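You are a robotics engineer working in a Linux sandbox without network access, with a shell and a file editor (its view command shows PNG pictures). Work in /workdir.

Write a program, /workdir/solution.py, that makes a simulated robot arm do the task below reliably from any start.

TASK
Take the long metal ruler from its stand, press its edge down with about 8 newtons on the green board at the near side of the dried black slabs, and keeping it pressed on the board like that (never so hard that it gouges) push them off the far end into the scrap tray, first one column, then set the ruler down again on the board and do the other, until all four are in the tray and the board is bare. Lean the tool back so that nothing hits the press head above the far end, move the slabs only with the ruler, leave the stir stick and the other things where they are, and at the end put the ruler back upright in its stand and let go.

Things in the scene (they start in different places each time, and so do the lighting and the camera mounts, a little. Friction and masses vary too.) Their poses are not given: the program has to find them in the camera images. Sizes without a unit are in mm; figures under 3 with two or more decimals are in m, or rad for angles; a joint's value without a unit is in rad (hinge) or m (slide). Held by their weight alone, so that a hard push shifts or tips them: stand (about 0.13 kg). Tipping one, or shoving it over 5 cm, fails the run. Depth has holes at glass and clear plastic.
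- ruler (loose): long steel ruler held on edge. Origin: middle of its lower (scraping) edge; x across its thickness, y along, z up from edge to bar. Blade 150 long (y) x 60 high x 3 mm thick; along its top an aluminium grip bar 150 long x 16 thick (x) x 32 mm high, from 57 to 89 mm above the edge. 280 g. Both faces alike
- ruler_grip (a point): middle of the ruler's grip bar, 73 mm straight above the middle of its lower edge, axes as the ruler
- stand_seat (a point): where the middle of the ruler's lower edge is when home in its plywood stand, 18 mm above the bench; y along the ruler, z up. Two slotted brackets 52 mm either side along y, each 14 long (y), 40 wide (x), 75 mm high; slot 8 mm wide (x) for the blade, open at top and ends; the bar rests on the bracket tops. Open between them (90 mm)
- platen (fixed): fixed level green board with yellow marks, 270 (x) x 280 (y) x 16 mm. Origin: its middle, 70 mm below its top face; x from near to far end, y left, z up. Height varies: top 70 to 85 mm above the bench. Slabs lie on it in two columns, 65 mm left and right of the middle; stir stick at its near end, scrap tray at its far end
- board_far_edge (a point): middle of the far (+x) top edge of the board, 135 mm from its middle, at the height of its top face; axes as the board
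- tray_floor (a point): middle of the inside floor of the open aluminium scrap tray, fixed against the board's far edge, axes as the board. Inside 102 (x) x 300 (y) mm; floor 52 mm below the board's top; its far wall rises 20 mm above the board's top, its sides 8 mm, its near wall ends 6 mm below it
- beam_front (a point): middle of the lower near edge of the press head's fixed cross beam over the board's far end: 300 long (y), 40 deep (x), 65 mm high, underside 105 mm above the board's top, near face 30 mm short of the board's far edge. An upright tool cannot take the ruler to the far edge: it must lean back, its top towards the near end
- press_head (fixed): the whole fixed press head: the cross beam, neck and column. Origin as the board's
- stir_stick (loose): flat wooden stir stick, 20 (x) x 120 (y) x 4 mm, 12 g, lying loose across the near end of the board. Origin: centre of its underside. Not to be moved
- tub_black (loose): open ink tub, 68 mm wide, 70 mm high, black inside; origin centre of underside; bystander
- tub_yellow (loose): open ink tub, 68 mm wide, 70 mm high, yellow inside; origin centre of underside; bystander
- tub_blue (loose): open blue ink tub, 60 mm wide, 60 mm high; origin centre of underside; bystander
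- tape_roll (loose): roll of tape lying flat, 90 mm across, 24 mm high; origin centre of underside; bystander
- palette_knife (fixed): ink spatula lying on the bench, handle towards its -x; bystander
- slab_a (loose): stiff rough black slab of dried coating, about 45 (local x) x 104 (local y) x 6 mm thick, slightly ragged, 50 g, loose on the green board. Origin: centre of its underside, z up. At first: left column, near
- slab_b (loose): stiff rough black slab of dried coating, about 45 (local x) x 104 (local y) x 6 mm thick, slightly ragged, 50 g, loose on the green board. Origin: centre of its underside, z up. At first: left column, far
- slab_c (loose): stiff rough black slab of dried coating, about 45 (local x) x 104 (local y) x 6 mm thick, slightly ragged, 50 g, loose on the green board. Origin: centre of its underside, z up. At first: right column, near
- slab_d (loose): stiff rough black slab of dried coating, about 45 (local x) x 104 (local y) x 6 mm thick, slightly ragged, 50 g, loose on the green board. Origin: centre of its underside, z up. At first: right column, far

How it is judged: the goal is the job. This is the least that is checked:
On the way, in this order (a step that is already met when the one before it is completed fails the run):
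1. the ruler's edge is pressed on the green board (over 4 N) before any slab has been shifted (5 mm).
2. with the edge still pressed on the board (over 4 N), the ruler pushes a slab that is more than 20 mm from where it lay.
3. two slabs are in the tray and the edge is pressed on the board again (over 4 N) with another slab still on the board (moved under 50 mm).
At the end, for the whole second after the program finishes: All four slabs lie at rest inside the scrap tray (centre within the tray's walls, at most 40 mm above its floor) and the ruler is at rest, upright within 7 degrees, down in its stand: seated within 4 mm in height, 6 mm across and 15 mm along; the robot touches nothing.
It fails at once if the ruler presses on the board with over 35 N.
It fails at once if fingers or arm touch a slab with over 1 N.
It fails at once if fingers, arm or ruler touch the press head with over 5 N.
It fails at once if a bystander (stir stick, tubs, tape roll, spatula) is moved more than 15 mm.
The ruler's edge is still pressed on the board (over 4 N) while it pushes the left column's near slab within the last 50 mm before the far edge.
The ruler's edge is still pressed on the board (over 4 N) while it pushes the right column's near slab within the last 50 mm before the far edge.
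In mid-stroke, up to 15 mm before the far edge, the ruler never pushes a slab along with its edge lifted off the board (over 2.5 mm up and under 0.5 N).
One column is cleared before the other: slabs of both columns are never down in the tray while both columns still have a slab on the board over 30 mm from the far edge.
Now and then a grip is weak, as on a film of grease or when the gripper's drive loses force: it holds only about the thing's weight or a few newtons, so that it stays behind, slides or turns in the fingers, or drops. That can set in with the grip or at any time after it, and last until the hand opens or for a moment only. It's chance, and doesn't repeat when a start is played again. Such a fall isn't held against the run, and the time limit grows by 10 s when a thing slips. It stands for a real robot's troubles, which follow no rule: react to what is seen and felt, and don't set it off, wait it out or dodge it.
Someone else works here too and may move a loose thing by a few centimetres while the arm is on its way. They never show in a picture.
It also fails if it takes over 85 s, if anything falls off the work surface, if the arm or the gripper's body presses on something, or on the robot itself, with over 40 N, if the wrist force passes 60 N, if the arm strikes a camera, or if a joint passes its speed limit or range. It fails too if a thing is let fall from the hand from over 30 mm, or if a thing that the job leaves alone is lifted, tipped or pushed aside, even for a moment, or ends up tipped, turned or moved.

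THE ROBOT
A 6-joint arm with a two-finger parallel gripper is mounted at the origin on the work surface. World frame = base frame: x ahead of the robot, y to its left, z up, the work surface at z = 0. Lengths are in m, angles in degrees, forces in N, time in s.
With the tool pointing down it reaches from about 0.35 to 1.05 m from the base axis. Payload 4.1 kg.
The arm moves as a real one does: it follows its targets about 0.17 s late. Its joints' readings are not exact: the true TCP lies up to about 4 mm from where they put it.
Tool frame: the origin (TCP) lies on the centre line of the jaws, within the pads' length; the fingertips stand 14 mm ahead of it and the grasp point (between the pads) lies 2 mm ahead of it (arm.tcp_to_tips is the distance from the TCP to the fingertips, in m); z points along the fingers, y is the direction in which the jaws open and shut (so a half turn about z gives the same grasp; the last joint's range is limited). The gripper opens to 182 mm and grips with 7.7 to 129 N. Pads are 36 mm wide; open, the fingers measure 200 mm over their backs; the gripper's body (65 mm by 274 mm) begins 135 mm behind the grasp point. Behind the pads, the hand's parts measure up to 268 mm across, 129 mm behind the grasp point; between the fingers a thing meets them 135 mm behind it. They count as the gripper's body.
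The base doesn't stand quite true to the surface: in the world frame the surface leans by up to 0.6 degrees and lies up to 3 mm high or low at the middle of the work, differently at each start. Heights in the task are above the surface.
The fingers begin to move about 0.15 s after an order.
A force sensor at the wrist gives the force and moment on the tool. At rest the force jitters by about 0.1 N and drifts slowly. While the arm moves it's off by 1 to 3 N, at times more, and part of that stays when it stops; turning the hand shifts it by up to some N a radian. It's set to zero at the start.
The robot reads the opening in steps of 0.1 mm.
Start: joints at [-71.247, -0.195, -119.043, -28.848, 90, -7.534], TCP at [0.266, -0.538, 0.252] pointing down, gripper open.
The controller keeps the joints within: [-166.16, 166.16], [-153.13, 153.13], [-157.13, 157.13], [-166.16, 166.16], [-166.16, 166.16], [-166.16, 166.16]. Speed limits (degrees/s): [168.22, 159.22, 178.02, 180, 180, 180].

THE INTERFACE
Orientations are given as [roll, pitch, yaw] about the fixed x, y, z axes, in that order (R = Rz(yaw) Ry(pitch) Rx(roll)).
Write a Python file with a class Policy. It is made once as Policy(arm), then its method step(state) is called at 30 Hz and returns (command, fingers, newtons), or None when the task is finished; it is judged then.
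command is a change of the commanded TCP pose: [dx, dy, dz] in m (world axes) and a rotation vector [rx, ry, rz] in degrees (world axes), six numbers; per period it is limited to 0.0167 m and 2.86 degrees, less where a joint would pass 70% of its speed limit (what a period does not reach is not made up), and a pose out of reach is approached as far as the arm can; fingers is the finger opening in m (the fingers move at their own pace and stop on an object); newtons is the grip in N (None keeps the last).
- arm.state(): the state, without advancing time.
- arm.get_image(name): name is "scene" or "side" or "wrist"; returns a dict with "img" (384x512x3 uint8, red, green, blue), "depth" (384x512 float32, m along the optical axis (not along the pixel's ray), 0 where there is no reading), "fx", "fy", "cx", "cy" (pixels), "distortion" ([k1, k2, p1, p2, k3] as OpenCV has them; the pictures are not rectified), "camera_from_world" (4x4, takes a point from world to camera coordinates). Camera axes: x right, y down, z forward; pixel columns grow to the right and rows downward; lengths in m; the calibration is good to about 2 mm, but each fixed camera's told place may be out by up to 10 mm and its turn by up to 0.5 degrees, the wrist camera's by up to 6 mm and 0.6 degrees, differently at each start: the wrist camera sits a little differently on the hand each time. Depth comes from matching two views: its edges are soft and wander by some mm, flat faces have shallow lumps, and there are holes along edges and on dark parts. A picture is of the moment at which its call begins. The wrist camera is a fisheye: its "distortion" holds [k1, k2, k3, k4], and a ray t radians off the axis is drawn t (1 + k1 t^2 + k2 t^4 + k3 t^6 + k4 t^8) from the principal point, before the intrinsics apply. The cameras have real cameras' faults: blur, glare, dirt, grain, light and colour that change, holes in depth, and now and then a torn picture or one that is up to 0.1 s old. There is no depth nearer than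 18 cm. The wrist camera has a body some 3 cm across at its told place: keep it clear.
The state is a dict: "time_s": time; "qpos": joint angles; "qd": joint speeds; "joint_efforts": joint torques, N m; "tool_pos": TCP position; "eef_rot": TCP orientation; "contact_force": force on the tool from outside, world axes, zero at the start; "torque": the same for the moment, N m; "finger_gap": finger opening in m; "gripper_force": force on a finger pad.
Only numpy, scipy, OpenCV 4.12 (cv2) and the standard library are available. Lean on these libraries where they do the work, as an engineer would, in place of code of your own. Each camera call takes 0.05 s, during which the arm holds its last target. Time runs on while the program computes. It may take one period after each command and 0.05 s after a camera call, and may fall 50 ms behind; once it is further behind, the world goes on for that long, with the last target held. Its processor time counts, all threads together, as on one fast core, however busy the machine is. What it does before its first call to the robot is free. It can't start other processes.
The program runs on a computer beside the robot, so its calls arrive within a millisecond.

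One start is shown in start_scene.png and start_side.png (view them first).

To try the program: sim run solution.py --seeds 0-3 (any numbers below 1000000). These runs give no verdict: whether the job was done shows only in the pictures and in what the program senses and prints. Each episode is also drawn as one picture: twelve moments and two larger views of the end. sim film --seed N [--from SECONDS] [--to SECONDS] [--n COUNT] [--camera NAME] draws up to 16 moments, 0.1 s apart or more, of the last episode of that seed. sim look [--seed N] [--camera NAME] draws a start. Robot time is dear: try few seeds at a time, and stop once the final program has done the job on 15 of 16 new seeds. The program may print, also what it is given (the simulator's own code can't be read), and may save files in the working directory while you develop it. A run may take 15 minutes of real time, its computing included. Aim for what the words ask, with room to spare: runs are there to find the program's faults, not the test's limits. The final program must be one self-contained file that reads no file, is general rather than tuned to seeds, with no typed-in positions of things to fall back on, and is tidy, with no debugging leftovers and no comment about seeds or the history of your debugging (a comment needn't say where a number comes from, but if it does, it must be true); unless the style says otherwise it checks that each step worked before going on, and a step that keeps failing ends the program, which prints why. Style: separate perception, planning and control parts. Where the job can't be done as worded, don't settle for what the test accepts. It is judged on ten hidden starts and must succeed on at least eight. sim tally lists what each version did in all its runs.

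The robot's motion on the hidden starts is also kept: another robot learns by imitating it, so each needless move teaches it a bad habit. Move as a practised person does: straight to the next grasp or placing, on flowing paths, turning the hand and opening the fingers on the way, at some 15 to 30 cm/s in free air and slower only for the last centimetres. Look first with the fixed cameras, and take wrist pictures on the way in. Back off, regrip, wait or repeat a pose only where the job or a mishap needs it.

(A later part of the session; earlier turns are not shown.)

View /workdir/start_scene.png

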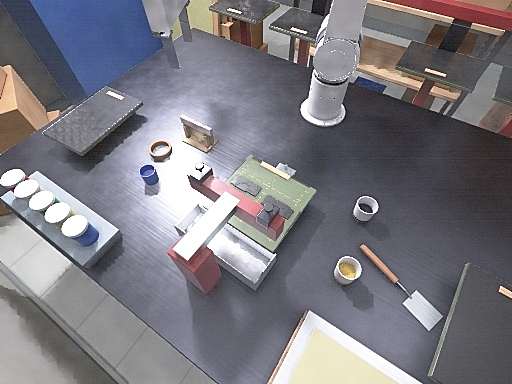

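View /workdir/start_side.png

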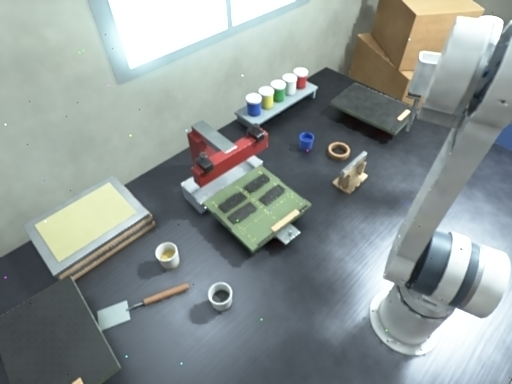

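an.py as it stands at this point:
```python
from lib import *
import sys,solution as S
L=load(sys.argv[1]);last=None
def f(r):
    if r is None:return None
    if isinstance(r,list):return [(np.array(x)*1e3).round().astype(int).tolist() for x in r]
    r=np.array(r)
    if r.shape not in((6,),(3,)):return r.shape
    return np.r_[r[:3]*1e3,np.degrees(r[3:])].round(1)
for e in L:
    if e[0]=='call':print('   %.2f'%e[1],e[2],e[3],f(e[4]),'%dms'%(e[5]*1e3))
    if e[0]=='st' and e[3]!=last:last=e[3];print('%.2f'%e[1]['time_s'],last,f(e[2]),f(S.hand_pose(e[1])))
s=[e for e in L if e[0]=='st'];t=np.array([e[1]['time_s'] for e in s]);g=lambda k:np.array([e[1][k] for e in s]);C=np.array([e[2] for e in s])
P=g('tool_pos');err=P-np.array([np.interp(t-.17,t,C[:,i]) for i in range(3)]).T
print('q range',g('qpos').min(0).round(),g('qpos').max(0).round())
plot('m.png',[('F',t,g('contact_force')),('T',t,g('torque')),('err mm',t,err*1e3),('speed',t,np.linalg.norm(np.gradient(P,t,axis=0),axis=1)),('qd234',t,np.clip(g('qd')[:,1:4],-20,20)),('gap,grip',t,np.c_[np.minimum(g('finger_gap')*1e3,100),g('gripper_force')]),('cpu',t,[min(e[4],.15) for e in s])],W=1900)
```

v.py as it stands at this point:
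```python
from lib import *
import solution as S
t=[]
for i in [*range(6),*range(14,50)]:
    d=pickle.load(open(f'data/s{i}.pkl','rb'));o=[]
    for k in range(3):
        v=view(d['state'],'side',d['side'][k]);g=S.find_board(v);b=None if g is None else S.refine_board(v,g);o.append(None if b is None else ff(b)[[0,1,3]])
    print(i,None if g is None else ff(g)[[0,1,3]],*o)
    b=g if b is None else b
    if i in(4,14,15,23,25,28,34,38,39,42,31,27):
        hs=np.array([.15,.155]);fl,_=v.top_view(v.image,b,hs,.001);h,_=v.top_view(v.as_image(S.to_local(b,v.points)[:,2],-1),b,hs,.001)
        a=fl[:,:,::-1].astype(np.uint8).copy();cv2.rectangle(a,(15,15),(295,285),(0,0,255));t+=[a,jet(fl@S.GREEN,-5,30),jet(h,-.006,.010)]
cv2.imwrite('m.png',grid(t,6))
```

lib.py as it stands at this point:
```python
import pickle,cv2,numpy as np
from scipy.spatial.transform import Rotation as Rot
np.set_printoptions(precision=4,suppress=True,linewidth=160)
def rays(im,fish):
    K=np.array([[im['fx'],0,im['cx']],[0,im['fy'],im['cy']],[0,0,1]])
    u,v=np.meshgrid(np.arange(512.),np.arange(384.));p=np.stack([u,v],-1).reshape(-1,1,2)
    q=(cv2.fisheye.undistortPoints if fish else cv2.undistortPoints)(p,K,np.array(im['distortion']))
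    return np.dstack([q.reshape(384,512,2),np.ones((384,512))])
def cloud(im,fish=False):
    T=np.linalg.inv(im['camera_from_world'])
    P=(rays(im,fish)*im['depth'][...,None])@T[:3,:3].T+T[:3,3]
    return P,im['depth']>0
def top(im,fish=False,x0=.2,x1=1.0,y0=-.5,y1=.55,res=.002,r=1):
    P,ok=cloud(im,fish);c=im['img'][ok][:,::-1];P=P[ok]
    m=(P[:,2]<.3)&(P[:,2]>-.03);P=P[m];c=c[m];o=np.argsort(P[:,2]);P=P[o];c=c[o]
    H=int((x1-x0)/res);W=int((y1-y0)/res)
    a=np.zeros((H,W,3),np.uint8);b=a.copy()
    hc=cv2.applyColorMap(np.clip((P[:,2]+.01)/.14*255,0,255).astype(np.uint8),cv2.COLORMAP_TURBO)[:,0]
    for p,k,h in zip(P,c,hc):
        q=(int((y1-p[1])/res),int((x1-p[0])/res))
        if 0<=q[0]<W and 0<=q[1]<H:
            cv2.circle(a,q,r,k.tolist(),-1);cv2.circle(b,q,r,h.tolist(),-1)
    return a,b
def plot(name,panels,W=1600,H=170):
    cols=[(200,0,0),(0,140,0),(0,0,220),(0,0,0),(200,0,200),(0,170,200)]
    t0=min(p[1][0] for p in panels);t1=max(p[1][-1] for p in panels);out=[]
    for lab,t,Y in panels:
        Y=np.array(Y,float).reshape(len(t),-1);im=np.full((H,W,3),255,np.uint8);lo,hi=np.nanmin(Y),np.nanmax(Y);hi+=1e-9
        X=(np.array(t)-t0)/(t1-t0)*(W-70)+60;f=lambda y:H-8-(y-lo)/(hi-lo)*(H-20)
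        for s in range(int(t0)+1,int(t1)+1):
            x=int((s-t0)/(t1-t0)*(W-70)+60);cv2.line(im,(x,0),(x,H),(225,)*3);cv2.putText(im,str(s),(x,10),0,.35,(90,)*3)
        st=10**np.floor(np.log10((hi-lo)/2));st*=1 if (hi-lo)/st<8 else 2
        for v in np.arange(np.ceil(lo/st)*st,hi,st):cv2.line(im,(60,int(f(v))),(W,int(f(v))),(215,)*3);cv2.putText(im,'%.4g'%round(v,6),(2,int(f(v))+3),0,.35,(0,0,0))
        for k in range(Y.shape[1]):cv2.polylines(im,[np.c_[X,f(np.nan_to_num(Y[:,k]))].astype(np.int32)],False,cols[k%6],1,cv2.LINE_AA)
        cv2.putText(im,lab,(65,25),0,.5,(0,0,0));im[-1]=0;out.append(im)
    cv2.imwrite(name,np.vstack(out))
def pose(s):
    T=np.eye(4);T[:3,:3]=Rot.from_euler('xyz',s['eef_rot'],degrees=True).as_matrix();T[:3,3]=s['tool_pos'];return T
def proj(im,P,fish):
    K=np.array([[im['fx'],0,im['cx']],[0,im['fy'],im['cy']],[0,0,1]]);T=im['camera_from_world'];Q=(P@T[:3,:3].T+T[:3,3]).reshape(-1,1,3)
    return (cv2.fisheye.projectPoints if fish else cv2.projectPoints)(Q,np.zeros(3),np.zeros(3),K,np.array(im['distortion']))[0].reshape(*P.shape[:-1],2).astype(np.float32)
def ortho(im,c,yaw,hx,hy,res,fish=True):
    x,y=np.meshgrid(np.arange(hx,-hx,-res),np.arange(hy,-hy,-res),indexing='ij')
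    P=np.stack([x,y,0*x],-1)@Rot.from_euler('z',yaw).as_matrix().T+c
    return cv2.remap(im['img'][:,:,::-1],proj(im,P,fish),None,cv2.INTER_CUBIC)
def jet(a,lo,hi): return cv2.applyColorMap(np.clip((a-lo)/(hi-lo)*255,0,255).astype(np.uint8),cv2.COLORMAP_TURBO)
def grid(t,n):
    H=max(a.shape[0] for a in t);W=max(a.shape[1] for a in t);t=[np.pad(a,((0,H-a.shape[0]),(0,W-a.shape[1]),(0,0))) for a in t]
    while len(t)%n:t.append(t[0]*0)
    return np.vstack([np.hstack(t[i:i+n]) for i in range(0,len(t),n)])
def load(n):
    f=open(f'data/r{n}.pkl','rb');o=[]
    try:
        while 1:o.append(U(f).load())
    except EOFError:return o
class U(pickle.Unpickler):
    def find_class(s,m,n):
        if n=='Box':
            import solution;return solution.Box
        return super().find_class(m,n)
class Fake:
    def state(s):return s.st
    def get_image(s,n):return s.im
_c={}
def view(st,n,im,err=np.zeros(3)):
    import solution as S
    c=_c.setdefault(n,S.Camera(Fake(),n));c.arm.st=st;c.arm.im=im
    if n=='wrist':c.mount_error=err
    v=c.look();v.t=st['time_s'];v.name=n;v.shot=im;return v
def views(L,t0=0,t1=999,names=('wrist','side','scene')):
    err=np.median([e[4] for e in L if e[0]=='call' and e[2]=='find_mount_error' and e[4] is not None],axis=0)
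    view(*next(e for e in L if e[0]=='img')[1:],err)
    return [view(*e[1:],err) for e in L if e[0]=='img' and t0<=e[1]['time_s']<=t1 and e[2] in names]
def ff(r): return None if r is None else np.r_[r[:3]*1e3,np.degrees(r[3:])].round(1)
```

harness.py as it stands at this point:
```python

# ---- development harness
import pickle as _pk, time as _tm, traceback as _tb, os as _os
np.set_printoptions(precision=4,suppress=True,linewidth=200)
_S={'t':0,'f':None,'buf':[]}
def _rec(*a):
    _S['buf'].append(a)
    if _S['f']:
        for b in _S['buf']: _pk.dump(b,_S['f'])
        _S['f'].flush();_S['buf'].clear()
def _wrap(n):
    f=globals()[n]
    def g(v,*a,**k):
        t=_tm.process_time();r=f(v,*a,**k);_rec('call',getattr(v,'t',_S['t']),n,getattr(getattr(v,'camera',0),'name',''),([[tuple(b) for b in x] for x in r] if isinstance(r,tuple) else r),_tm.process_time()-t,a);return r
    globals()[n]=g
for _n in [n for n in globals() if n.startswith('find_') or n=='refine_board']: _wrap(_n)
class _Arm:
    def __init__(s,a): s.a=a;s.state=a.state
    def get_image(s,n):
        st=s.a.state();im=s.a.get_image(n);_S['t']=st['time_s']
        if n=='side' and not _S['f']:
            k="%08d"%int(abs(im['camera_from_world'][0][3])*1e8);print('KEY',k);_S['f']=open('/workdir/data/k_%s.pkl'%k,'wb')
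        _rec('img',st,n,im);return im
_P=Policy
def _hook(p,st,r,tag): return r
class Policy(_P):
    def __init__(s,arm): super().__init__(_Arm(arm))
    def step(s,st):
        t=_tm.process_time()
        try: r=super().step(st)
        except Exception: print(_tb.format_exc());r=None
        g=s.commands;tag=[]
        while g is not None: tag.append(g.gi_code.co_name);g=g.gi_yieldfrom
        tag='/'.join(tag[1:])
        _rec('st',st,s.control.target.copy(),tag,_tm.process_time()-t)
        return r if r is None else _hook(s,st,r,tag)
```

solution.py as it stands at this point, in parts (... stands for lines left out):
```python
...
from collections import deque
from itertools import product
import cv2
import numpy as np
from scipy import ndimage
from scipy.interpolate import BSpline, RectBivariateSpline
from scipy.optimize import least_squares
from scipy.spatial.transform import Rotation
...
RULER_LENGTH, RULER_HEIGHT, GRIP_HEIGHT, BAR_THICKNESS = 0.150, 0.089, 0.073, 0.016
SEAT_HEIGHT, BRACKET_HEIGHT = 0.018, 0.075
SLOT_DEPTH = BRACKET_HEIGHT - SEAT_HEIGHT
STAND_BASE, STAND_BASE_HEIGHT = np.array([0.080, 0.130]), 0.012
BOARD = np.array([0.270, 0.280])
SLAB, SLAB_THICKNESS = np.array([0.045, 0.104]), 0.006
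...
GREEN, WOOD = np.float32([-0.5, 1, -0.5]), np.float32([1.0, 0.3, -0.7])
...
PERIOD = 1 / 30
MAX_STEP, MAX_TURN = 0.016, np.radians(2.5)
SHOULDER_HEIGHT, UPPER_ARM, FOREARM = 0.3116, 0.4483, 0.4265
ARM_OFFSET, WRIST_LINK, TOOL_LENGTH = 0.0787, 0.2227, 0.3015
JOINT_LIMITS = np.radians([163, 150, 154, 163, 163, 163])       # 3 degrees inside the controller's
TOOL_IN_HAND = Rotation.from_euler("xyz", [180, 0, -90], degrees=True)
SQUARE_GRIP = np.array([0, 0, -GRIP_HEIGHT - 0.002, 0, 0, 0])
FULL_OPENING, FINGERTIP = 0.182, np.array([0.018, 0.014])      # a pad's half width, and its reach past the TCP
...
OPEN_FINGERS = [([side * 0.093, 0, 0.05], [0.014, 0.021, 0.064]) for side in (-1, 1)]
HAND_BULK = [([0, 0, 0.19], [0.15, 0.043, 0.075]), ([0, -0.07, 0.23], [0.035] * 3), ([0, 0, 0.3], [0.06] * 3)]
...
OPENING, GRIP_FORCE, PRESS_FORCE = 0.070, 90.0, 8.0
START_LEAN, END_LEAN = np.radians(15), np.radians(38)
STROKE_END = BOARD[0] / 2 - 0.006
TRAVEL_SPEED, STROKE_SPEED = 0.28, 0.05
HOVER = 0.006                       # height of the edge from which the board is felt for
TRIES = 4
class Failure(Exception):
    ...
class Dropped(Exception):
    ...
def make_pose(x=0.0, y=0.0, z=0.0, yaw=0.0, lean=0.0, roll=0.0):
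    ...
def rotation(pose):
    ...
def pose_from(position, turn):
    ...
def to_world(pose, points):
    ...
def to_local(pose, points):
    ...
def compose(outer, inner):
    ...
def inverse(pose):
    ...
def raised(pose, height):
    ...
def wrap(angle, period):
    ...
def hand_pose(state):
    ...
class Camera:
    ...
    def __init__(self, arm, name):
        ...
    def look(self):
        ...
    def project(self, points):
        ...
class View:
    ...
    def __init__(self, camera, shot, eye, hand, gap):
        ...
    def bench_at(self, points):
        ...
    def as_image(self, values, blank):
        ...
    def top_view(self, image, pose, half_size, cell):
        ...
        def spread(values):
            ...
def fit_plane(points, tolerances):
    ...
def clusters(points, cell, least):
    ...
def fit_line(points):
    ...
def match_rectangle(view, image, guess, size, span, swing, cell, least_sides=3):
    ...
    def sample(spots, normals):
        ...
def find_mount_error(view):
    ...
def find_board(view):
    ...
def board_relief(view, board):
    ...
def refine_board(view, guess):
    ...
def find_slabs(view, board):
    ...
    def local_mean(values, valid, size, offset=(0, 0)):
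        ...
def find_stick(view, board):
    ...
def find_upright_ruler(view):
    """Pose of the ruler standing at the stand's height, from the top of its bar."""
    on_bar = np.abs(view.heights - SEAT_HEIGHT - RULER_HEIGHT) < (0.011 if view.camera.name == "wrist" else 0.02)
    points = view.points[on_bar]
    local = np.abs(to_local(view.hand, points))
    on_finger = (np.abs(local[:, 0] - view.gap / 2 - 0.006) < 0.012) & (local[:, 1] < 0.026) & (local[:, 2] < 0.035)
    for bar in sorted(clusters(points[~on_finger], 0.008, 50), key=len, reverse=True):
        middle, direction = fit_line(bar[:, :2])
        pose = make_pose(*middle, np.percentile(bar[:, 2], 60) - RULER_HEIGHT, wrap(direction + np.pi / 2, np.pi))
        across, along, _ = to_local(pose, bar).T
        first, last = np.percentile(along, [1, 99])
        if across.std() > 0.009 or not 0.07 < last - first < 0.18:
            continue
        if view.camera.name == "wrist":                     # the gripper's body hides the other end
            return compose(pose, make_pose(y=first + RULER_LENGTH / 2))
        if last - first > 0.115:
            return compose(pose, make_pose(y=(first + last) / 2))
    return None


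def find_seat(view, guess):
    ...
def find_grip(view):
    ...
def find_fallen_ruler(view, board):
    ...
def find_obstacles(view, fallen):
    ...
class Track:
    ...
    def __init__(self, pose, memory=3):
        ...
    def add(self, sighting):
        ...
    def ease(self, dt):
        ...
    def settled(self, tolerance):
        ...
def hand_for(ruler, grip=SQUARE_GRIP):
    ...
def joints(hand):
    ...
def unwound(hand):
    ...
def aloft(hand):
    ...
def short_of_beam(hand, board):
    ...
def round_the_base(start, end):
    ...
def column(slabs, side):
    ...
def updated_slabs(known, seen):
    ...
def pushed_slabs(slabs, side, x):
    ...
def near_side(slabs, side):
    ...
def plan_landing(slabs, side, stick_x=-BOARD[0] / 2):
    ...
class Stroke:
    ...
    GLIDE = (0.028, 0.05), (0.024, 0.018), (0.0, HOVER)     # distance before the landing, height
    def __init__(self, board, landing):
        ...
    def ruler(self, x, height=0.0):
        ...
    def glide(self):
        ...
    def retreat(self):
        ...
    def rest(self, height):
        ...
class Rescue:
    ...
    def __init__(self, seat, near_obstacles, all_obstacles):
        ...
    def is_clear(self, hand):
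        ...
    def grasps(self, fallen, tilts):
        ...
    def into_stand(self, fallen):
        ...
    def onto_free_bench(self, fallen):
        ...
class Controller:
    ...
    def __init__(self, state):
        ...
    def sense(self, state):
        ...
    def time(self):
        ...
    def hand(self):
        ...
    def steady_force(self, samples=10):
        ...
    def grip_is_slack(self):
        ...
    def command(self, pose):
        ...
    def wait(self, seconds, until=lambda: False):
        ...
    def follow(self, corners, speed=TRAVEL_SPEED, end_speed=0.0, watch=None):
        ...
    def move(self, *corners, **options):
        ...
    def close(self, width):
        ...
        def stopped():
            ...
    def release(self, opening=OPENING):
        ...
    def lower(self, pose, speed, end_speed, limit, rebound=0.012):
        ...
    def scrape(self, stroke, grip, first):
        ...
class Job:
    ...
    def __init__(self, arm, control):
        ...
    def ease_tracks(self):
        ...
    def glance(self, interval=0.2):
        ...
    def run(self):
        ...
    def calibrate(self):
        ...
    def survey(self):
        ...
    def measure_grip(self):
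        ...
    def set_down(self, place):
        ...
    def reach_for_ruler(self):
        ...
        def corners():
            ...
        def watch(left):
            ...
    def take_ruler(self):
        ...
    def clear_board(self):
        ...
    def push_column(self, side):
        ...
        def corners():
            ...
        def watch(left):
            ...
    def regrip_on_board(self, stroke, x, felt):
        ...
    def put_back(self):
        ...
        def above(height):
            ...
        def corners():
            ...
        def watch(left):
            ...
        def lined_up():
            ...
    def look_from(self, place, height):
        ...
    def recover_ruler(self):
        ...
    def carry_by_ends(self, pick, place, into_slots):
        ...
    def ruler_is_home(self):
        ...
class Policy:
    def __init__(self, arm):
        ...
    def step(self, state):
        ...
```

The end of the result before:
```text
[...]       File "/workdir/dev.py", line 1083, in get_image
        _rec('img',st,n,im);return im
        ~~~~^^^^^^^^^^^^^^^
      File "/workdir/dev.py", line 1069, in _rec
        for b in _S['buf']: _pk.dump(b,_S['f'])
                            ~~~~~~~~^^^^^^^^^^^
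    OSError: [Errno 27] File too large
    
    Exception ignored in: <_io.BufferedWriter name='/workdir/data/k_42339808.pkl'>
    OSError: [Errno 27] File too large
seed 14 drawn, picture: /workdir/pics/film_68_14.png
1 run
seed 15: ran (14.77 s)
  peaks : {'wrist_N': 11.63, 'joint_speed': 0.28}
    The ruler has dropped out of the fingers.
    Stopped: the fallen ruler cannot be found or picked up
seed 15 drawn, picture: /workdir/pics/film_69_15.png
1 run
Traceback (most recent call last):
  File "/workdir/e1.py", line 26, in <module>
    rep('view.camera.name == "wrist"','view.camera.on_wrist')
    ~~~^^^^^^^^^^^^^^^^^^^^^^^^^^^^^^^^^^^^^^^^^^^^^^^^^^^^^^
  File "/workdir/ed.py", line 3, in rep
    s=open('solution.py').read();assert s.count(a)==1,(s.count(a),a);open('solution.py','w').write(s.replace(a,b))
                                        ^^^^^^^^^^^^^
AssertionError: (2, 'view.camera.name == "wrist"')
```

```bash
cd /workdir; sed -i 's/view.camera.name == "wrist"/view.camera.on_wrist/' solution.py; df -h . | tail -1; sim film --seed 14 --from 13 --to 38 --n 16 --camera scene; python3 an.py 14 2>&1 | tail -3;  python3 an.py 15 | tail -32
```

View /workdir/pics/film_69_15.png

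```text
/dev/vda        252G  3.9G   78G   5% /
picture: /workdir/pics/part_0_14.png
    while 1:o.append(U(f).load())
                     ~~~~~~~~~^^
_pickle.UnpicklingError: pickle data was truncated
5.32 take_ruler/move/follow [406.6 340.1  98.5 -13.    0.    0. ] [406.4 340.   99.6 -13.    0.    0. ]
   6.00 find_grip wrist [  0.   -3.2 -76.9   0.   -0.    0. ] 0ms
6.00 clear_board/push_column/follow [406.2 339.9 117.8 -13.    0.    0. ] [405.4 339.4 110.6 -13.   -0.2  -0.2]
   7.08 find_grip wrist [  0.   -2.3 -77.4   0.   -0.    0. ] 0ms
   7.30 find_grip wrist None 0ms
   7.30 refine_board wrist [586.6  33.8  79.   -8.9  -0.    0. ] 12ms
   7.30 find_slabs wrist [[0, 67], [-4, -61], [68, 61], [72, -63]] 8ms
   7.30 find_stick wrist () 3ms
   7.52 find_grip wrist None 0ms
   7.52 refine_board wrist [588.2  34.4  79.1  -9.6  -0.    0. ] 11ms
   7.52 find_slabs wrist [[-4, 67], [72, -63], [66, 61], [-6, -63]] 8ms
   7.52 find_stick wrist () 4ms
7.63 recover_ruler/look_from/move/follow [490.9 138.  199.9  -9.3  14.4   0. ] [482.9 167.2 208.1  -9.4  13.3   0.1]
9.23 recover_ruler/look_from/wait [406.1 338.6 240.  -13.    0.    0. ] [407.6 335.1 240.8 -12.9   0.2  -0.1]
   9.43 find_upright_ruler wrist None 0ms
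   9.48 find_seat wrist [405.6 337.3  23.  -13.    0.    0. ] 7ms
   9.53 find_seat wrist [405.8 337.2  23.  -13.    0.    0. ] 7ms
   9.58 find_seat wrist [405.9 337.5  23.  -13.    0.    0. ] 7ms
9.43 recover_ruler/look_from/move/follow [406.5 338.1 240.  -13.    0.    0. ] [406.4 337.7 240.8 -13.    0.   -0.1]
10.57 recover_ruler/look_from/wait [462.9 277.2 240.  -13.    0.    0. ] [460.7 278.2 240.  -13.1  -0.2  -0.2]
   10.77 find_fallen_ruler wrist None 3ms
10.77 recover_ruler/look_from/move/follow [462.9 277.8 240.  -13.    0.    0. ] [462.6 277.  240.5 -13.   -0.1  -0.1]
11.45 recover_ruler/look_from/wait [462.9 317.2 240.  -13.    0.    0. ] [463.3 313.5 240.4 -13.   -0.1  -0.1]
   11.65 find_fallen_ruler wrist None 4ms
11.65 recover_ruler/look_from/move/follow [462.9 317.8 240.  -13.    0.    0. ] [463.  316.6 240.8 -13.   -0.   -0.1]
12.33 recover_ruler/look_from/wait [462.9 357.2 240.  -13.    0.    0. ] [462.8 354.2 240.4 -12.9  -0.1  -0.1]
   12.53 find_fallen_ruler wrist None 4ms
12.53 recover_ruler/look_from/move/follow [462.9 357.8 240.  -13.    0.    0. ] [463.  356.7 240.8 -13.   -0.   -0.1]
13.22 recover_ruler/look_from/wait [462.9 397.2 240.  -13.    0.    0. ] [462.8 394.2 240.4 -12.9  -0.   -0.1]
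   13.42 find_fallen_ruler wrist None 8ms
13.42  [462.9 397.2 240.  -13.    0.    0. ] [463.1 396.7 240.9 -13.   -0.   -0. ]
q range [ -71.  -29. -145.  -59.   85.   -8.] [  33.    8. -119.  -22.   90.  136.]
```

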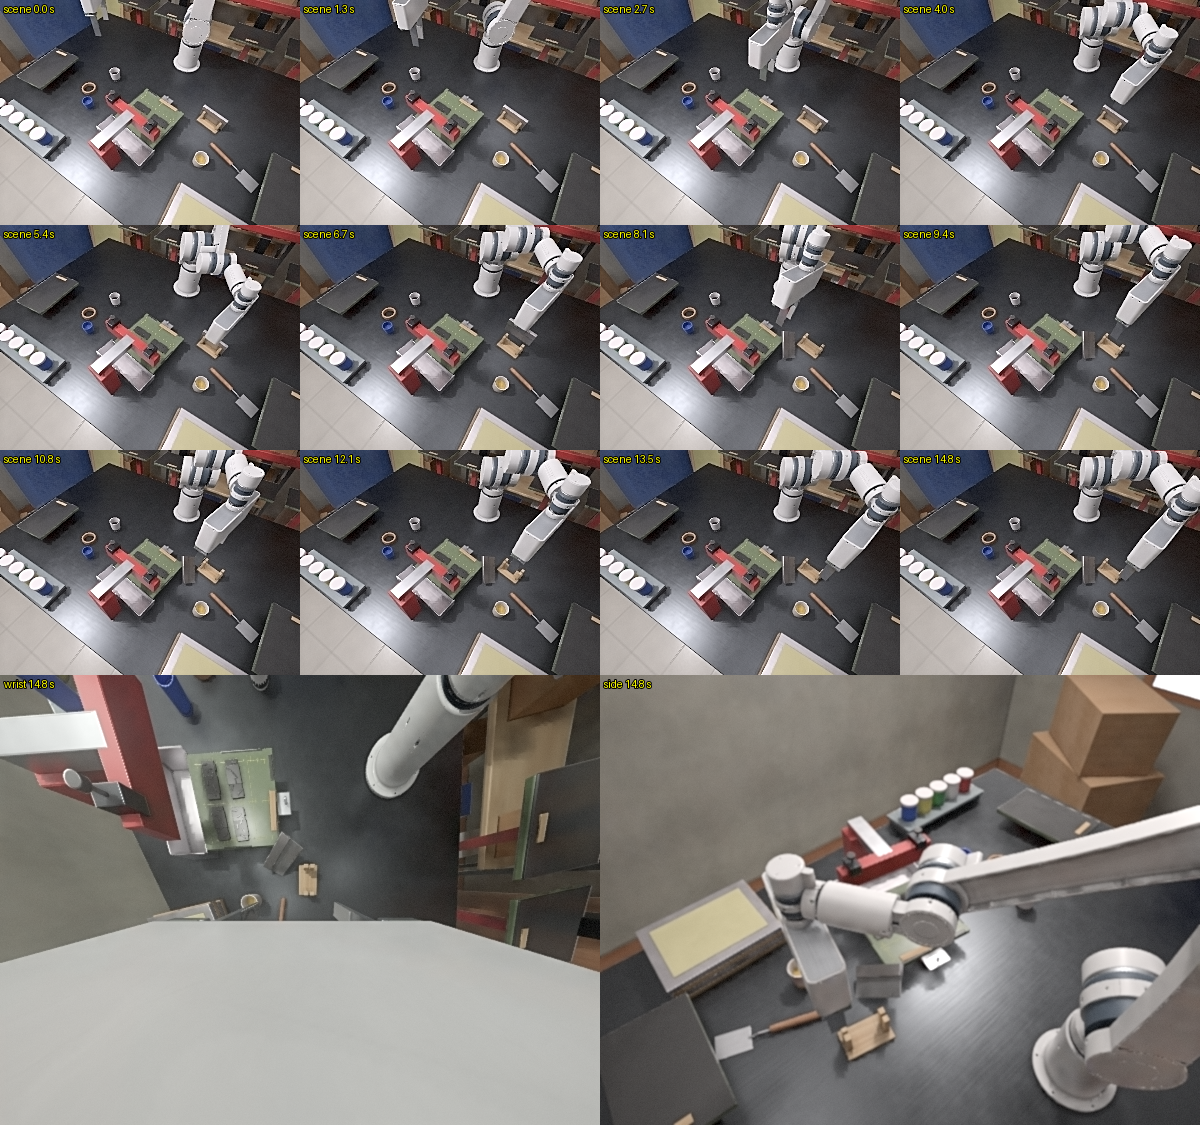

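View /workdir/pics/part_0_14.png

```bash
cd /workdir; python3 - <<'E'
s=open('lib.py').read()
s=s.replace("while 1:o.append(U(f).load())","""while 1:
            e=U(f).load();o.append(e)
            if e[0]=='img' and len(e[3]['img'])<384:
                for k in('img','depth'):a=e[3][k];e[3][k]=np.concatenate([a,np.zeros((384-len(a),*a.shape[1:]),a.dtype)])
            if e[0]=='img' and e[3]['depth'].dtype==np.uint16:e[3]['depth']=e[3]['depth']*np.float32(5e-5)""").replace("except EOFError","except (EOFError,pickle.UnpicklingError)")
open('lib.py','w').write(s)
s=open('harness.py').read()
s=s.replace("_rec('img',st,n,im);","h=232 if n=='wrist' else 384;_rec('img',st,n,dict(im,img=im['img'][:h],depth=np.uint16(np.minimum(im['depth'],3)*2e4+.5)[:h]));").replace("if _S['f']:\n","if _S['f'] and _S['f'].tell()<9.5e7:\n")
open('harness.py','w').write(s)
E
ls -la data/r14.pkl; cp data/r14.pkl data/rd14.pkl; cp data/r15.pkl data/rd15.pkl; python3 an.py 14 | awk '$1>13 && $1<42' | grep -v -e stick -e slabs -e refine
cat > v.py <<'E'
from lib import *
import solution as S
t=[]
for n,c in(('d15',S.make_pose(.47,.25,.016)),('d14',S.make_pose(.58,0,.1))):
    L=load(n)
    for e in L:
        if e[0]=='call' and e[2]=='find_fallen_ruler':
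            v=views(L,e[1]-.001,e[1]+.001)[0];hs=np.array([.15,.15])
            t+=[v.top_view(v.image,c,hs,.001)[0][:,:,::-1].astype(np.uint8),jet(v.top_view(v.as_image(v.heights,-.02),c,hs,.001)[0]-c[2]+.016,-.005,.03)]
cv2.imwrite('m2.png',grid(t,6))
E
python3 v.py
```

View /workdir/m2.png

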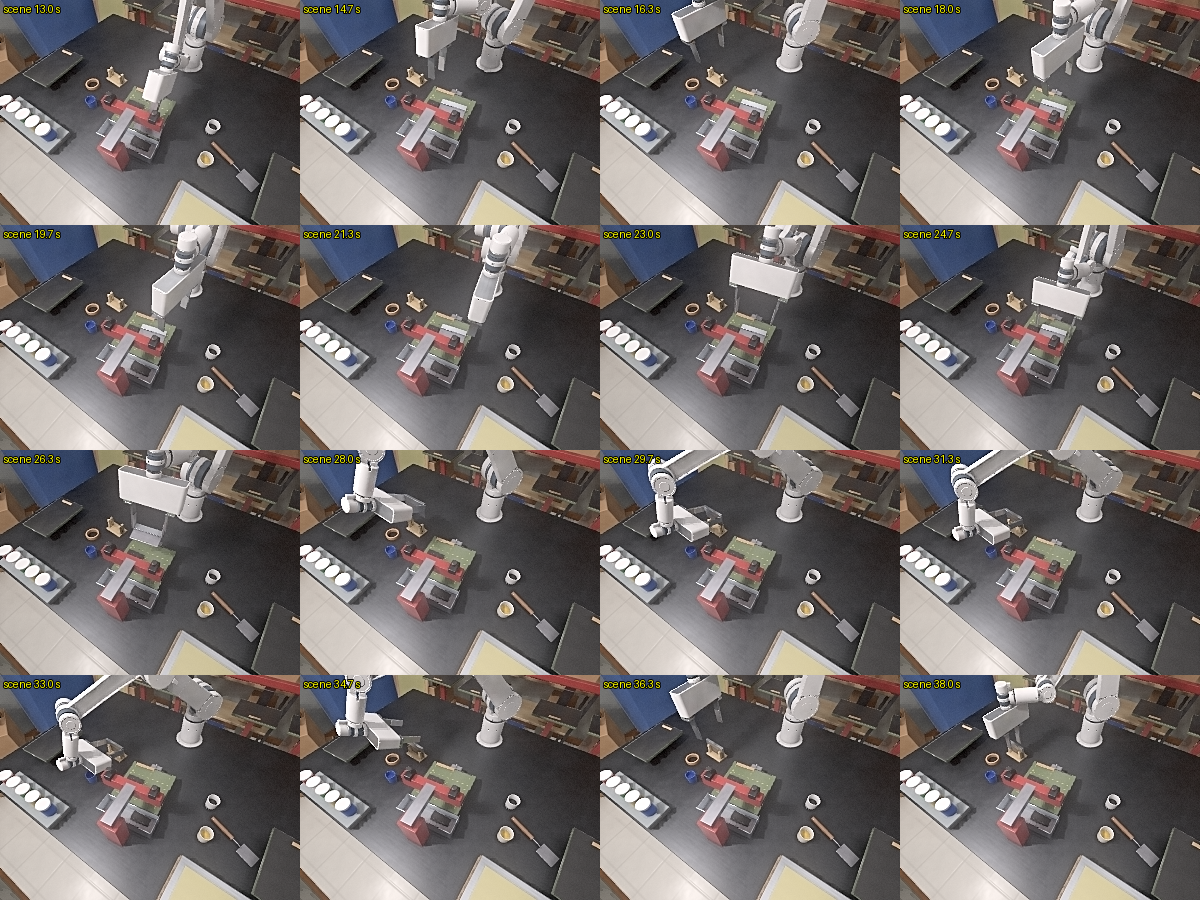

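```text
-rw-r--r-- 1 agent agent 67108864 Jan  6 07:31 data/r14.pkl
   13.58 find_grip wrist [  0.    0.1 -76.2   0.   -0.    0. ] 0ms
   13.80 find_grip wrist None 0ms
   14.02 find_grip wrist None 0ms
14.13 recover_ruler/look_from/move/follow [505.8 -74.8 206.7   7.9  16.5  -0. ] [530.9 -47.2 207.9   8.4  19.   -0.7]
15.93 recover_ruler/look_from/wait [ 445.9 -352.8  240.    -5.9    0.     0. ] [ 447.  -350.3  240.9   -5.8    0.2   -0.1]
   16.13 find_upright_ruler wrist None 0ms
   16.18 find_seat wrist [ 445.3 -354.6   22.    -5.9    0.     0. ] 11ms
   16.23 find_seat wrist [ 445.3 -354.7   22.    -5.9    0.     0. ] 12ms
   16.28 find_seat wrist [ 445.3 -354.6   22.    -5.9    0.     0. ] 11ms
16.13 recover_ruler/look_from/move/follow [ 446.  -352.1  240.    -5.9    0.     0. ] [ 446.2 -352.9  241.    -5.9    0.    -0.1]
18.53 recover_ruler/look_from/wait [510.9  62.8 240.   -5.9   0.    0. ] [509.4  59.2 240.   -5.9  -0.2  -0.1]
   18.73 find_fallen_ruler wrist None 2ms
18.73 recover_ruler/look_from/move/follow [510.9  63.5 240.   -5.9   0.    0. ] [510.5  61.9 240.4  -5.9  -0.1  -0.1]
19.42 recover_ruler/look_from/wait [510.9 102.8 240.   -5.9   0.    0. ] [510.9  99.7 240.6  -5.8  -0.   -0.1]
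   19.62 find_fallen_ruler wrist None 3ms
19.62 recover_ruler/look_from/move/follow [510.9 103.5 240.   -5.9   0.    0. ] [511.  102.1 240.8  -5.9  -0.   -0.1]
20.30 recover_ruler/look_from/wait [510.9 142.8 240.   -5.9   0.    0. ] [510.9 139.7 240.6  -5.8  -0.   -0.1]
   20.50 find_fallen_ruler wrist [546.6  14.1  95.1 -77.1   2.5  91.2] 3ms
   20.50 find_obstacles wrist (6878, 3) 4ms
   20.55 find_obstacles side (8268, 3) 3ms
   20.60 find_obstacles scene (12979, 3) 7ms
20.50 recover_ruler/carry_by_ends/move/follow [510.9 142.6 240.1  -5.8  -0.   -0. ] [511.1 142.1 240.8  -5.9  -0.   -0.1]
23.85 recover_ruler/carry_by_ends/wait [546.4  14.7 115.4 102.9  -2.5 -20. ] [550.2  17.  121.1 103.2  -2.7 -20.3]
24.05 recover_ruler/carry_by_ends/lower/move/follow [546.4  14.7 115.1 102.9  -2.5 -20. ] [547.8  14.8 117.6 103.   -2.6 -20.2]
24.65 recover_ruler/carry_by_ends/close/wait [546.4  14.7 109.4 102.9  -2.5 -20. ] [546.6  14.1 111.8 102.9  -2.5 -20.1]
25.05 recover_ruler/carry_by_ends/move/follow [546.4  14.7 110.1 102.9  -2.5 -20. ] [546.5  14.5 110.1 102.9  -2.4 -20.1]
28.88 recover_ruler/carry_by_ends/wait [ 460.2 -356.4  161.6   84.     0.    71.1] [ 462.7 -357.8  167.1   84.    -0.1   70.7]
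29.18 recover_ruler/carry_by_ends/lower/move/follow [ 460.2 -356.4  161.2   84.     0.    71.1] [ 460.8 -357.1  163.    84.    -0.    71. ]
33.25 recover_ruler/carry_by_ends/lower [ 460.2 -356.4   92.4   84.     0.    71.1] [ 460.2 -356.9   92.3   84.    -0.    71. ]
33.28 recover_ruler/carry_by_ends/release/wait [ 460.2 -356.4   92.4   84.     0.    71.1] [ 460.2 -356.9   92.2   84.1   -0.1   71.1]
33.52 recover_ruler/carry_by_ends/move/follow [ 460.2 -356.4   93.1   84.     0.    71.1] [ 460.2 -357.    92.1   84.1   -0.1   71.1]
34.12 recover_ruler/look_from/move/follow [ 460.2 -356.4  166.4   84.     0.    71.1] [ 460.3 -357.1  146.1   84.1   -0.1   71. ]
36.78 recover_ruler/look_from/wait [ 445.3 -354.6  220.    -5.9    0.     0. ] [ 444.5 -359.4  224.    -5.7    0.2    0.4]
36.98 take_ruler/reach_for_ruler/follow [ 445.3 -354.6  219.3   -5.9    0.     0. ] [ 445.4 -356.   221.6   -5.9    0.     0. ]
   37.07 find_upright_ruler wrist [ 445.  -353.5   20.9   -4.4   -0.     0. ] 0ms
   37.28 find_upright_ruler wrist [ 445.5 -350.7   20.9   -5.2   -0.     0. ] 0ms
   37.50 find_upright_ruler wrist [ 444.9 -353.1   20.9   -4.8   -0.     0. ] 0ms
   37.72 find_upright_ruler wrist [ 445.1 -350.8   21.6   -5.4   -0.     0. ] 4ms
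   37.93 find_upright_ruler wrist [ 444.  -351.7   21.8   -4.5   -0.     0. ] 0ms
38.12 take_ruler/close/wait [ 444.9 -351.4   96.4   -4.9    0.     0. ] [ 445.1 -352.4  102.4   -5.1    0.1   -0.1]
   38.62 find_grip wrist [  0.    0.2 -75.6   0.   -0.    0. ] 0ms
38.62 take_ruler/move/follow [ 445.3 -351.8   96.7   -4.9    0.     0. ] [ 445.4 -351.9   97.7   -5.     0.    -0.1]
   39.30 find_grip wrist [  0.   -1.8 -75.7   0.   -0.    0. ] 3ms
39.30 clear_board/push_column/follow [ 445.  -351.3  116.    -4.9    0.     0. ] [ 444.6 -351.1  108.5   -4.9   -0.2    0. ]
   40.62 find_grip wrist [  0.    0.1 -75.7   0.   -0.    0. ] 3ms
   40.83 find_grip wrist [  0.    1.9 -75.5   0.   -0.    0. ] 0ms
   41.05 find_grip wrist [  0.    0.1 -75.7   0.   -0.    0. ] 3ms
   41.27 find_grip wrist [  0.    0.2 -75.5   0.   -0.    0. ] 0ms
41.82 clear_board/push_column/scrape [517.4 -90.8 166.4   8.   15.   -0. ] [512.7 -92.8 168.9   8.2  14.7  -0.3]
```

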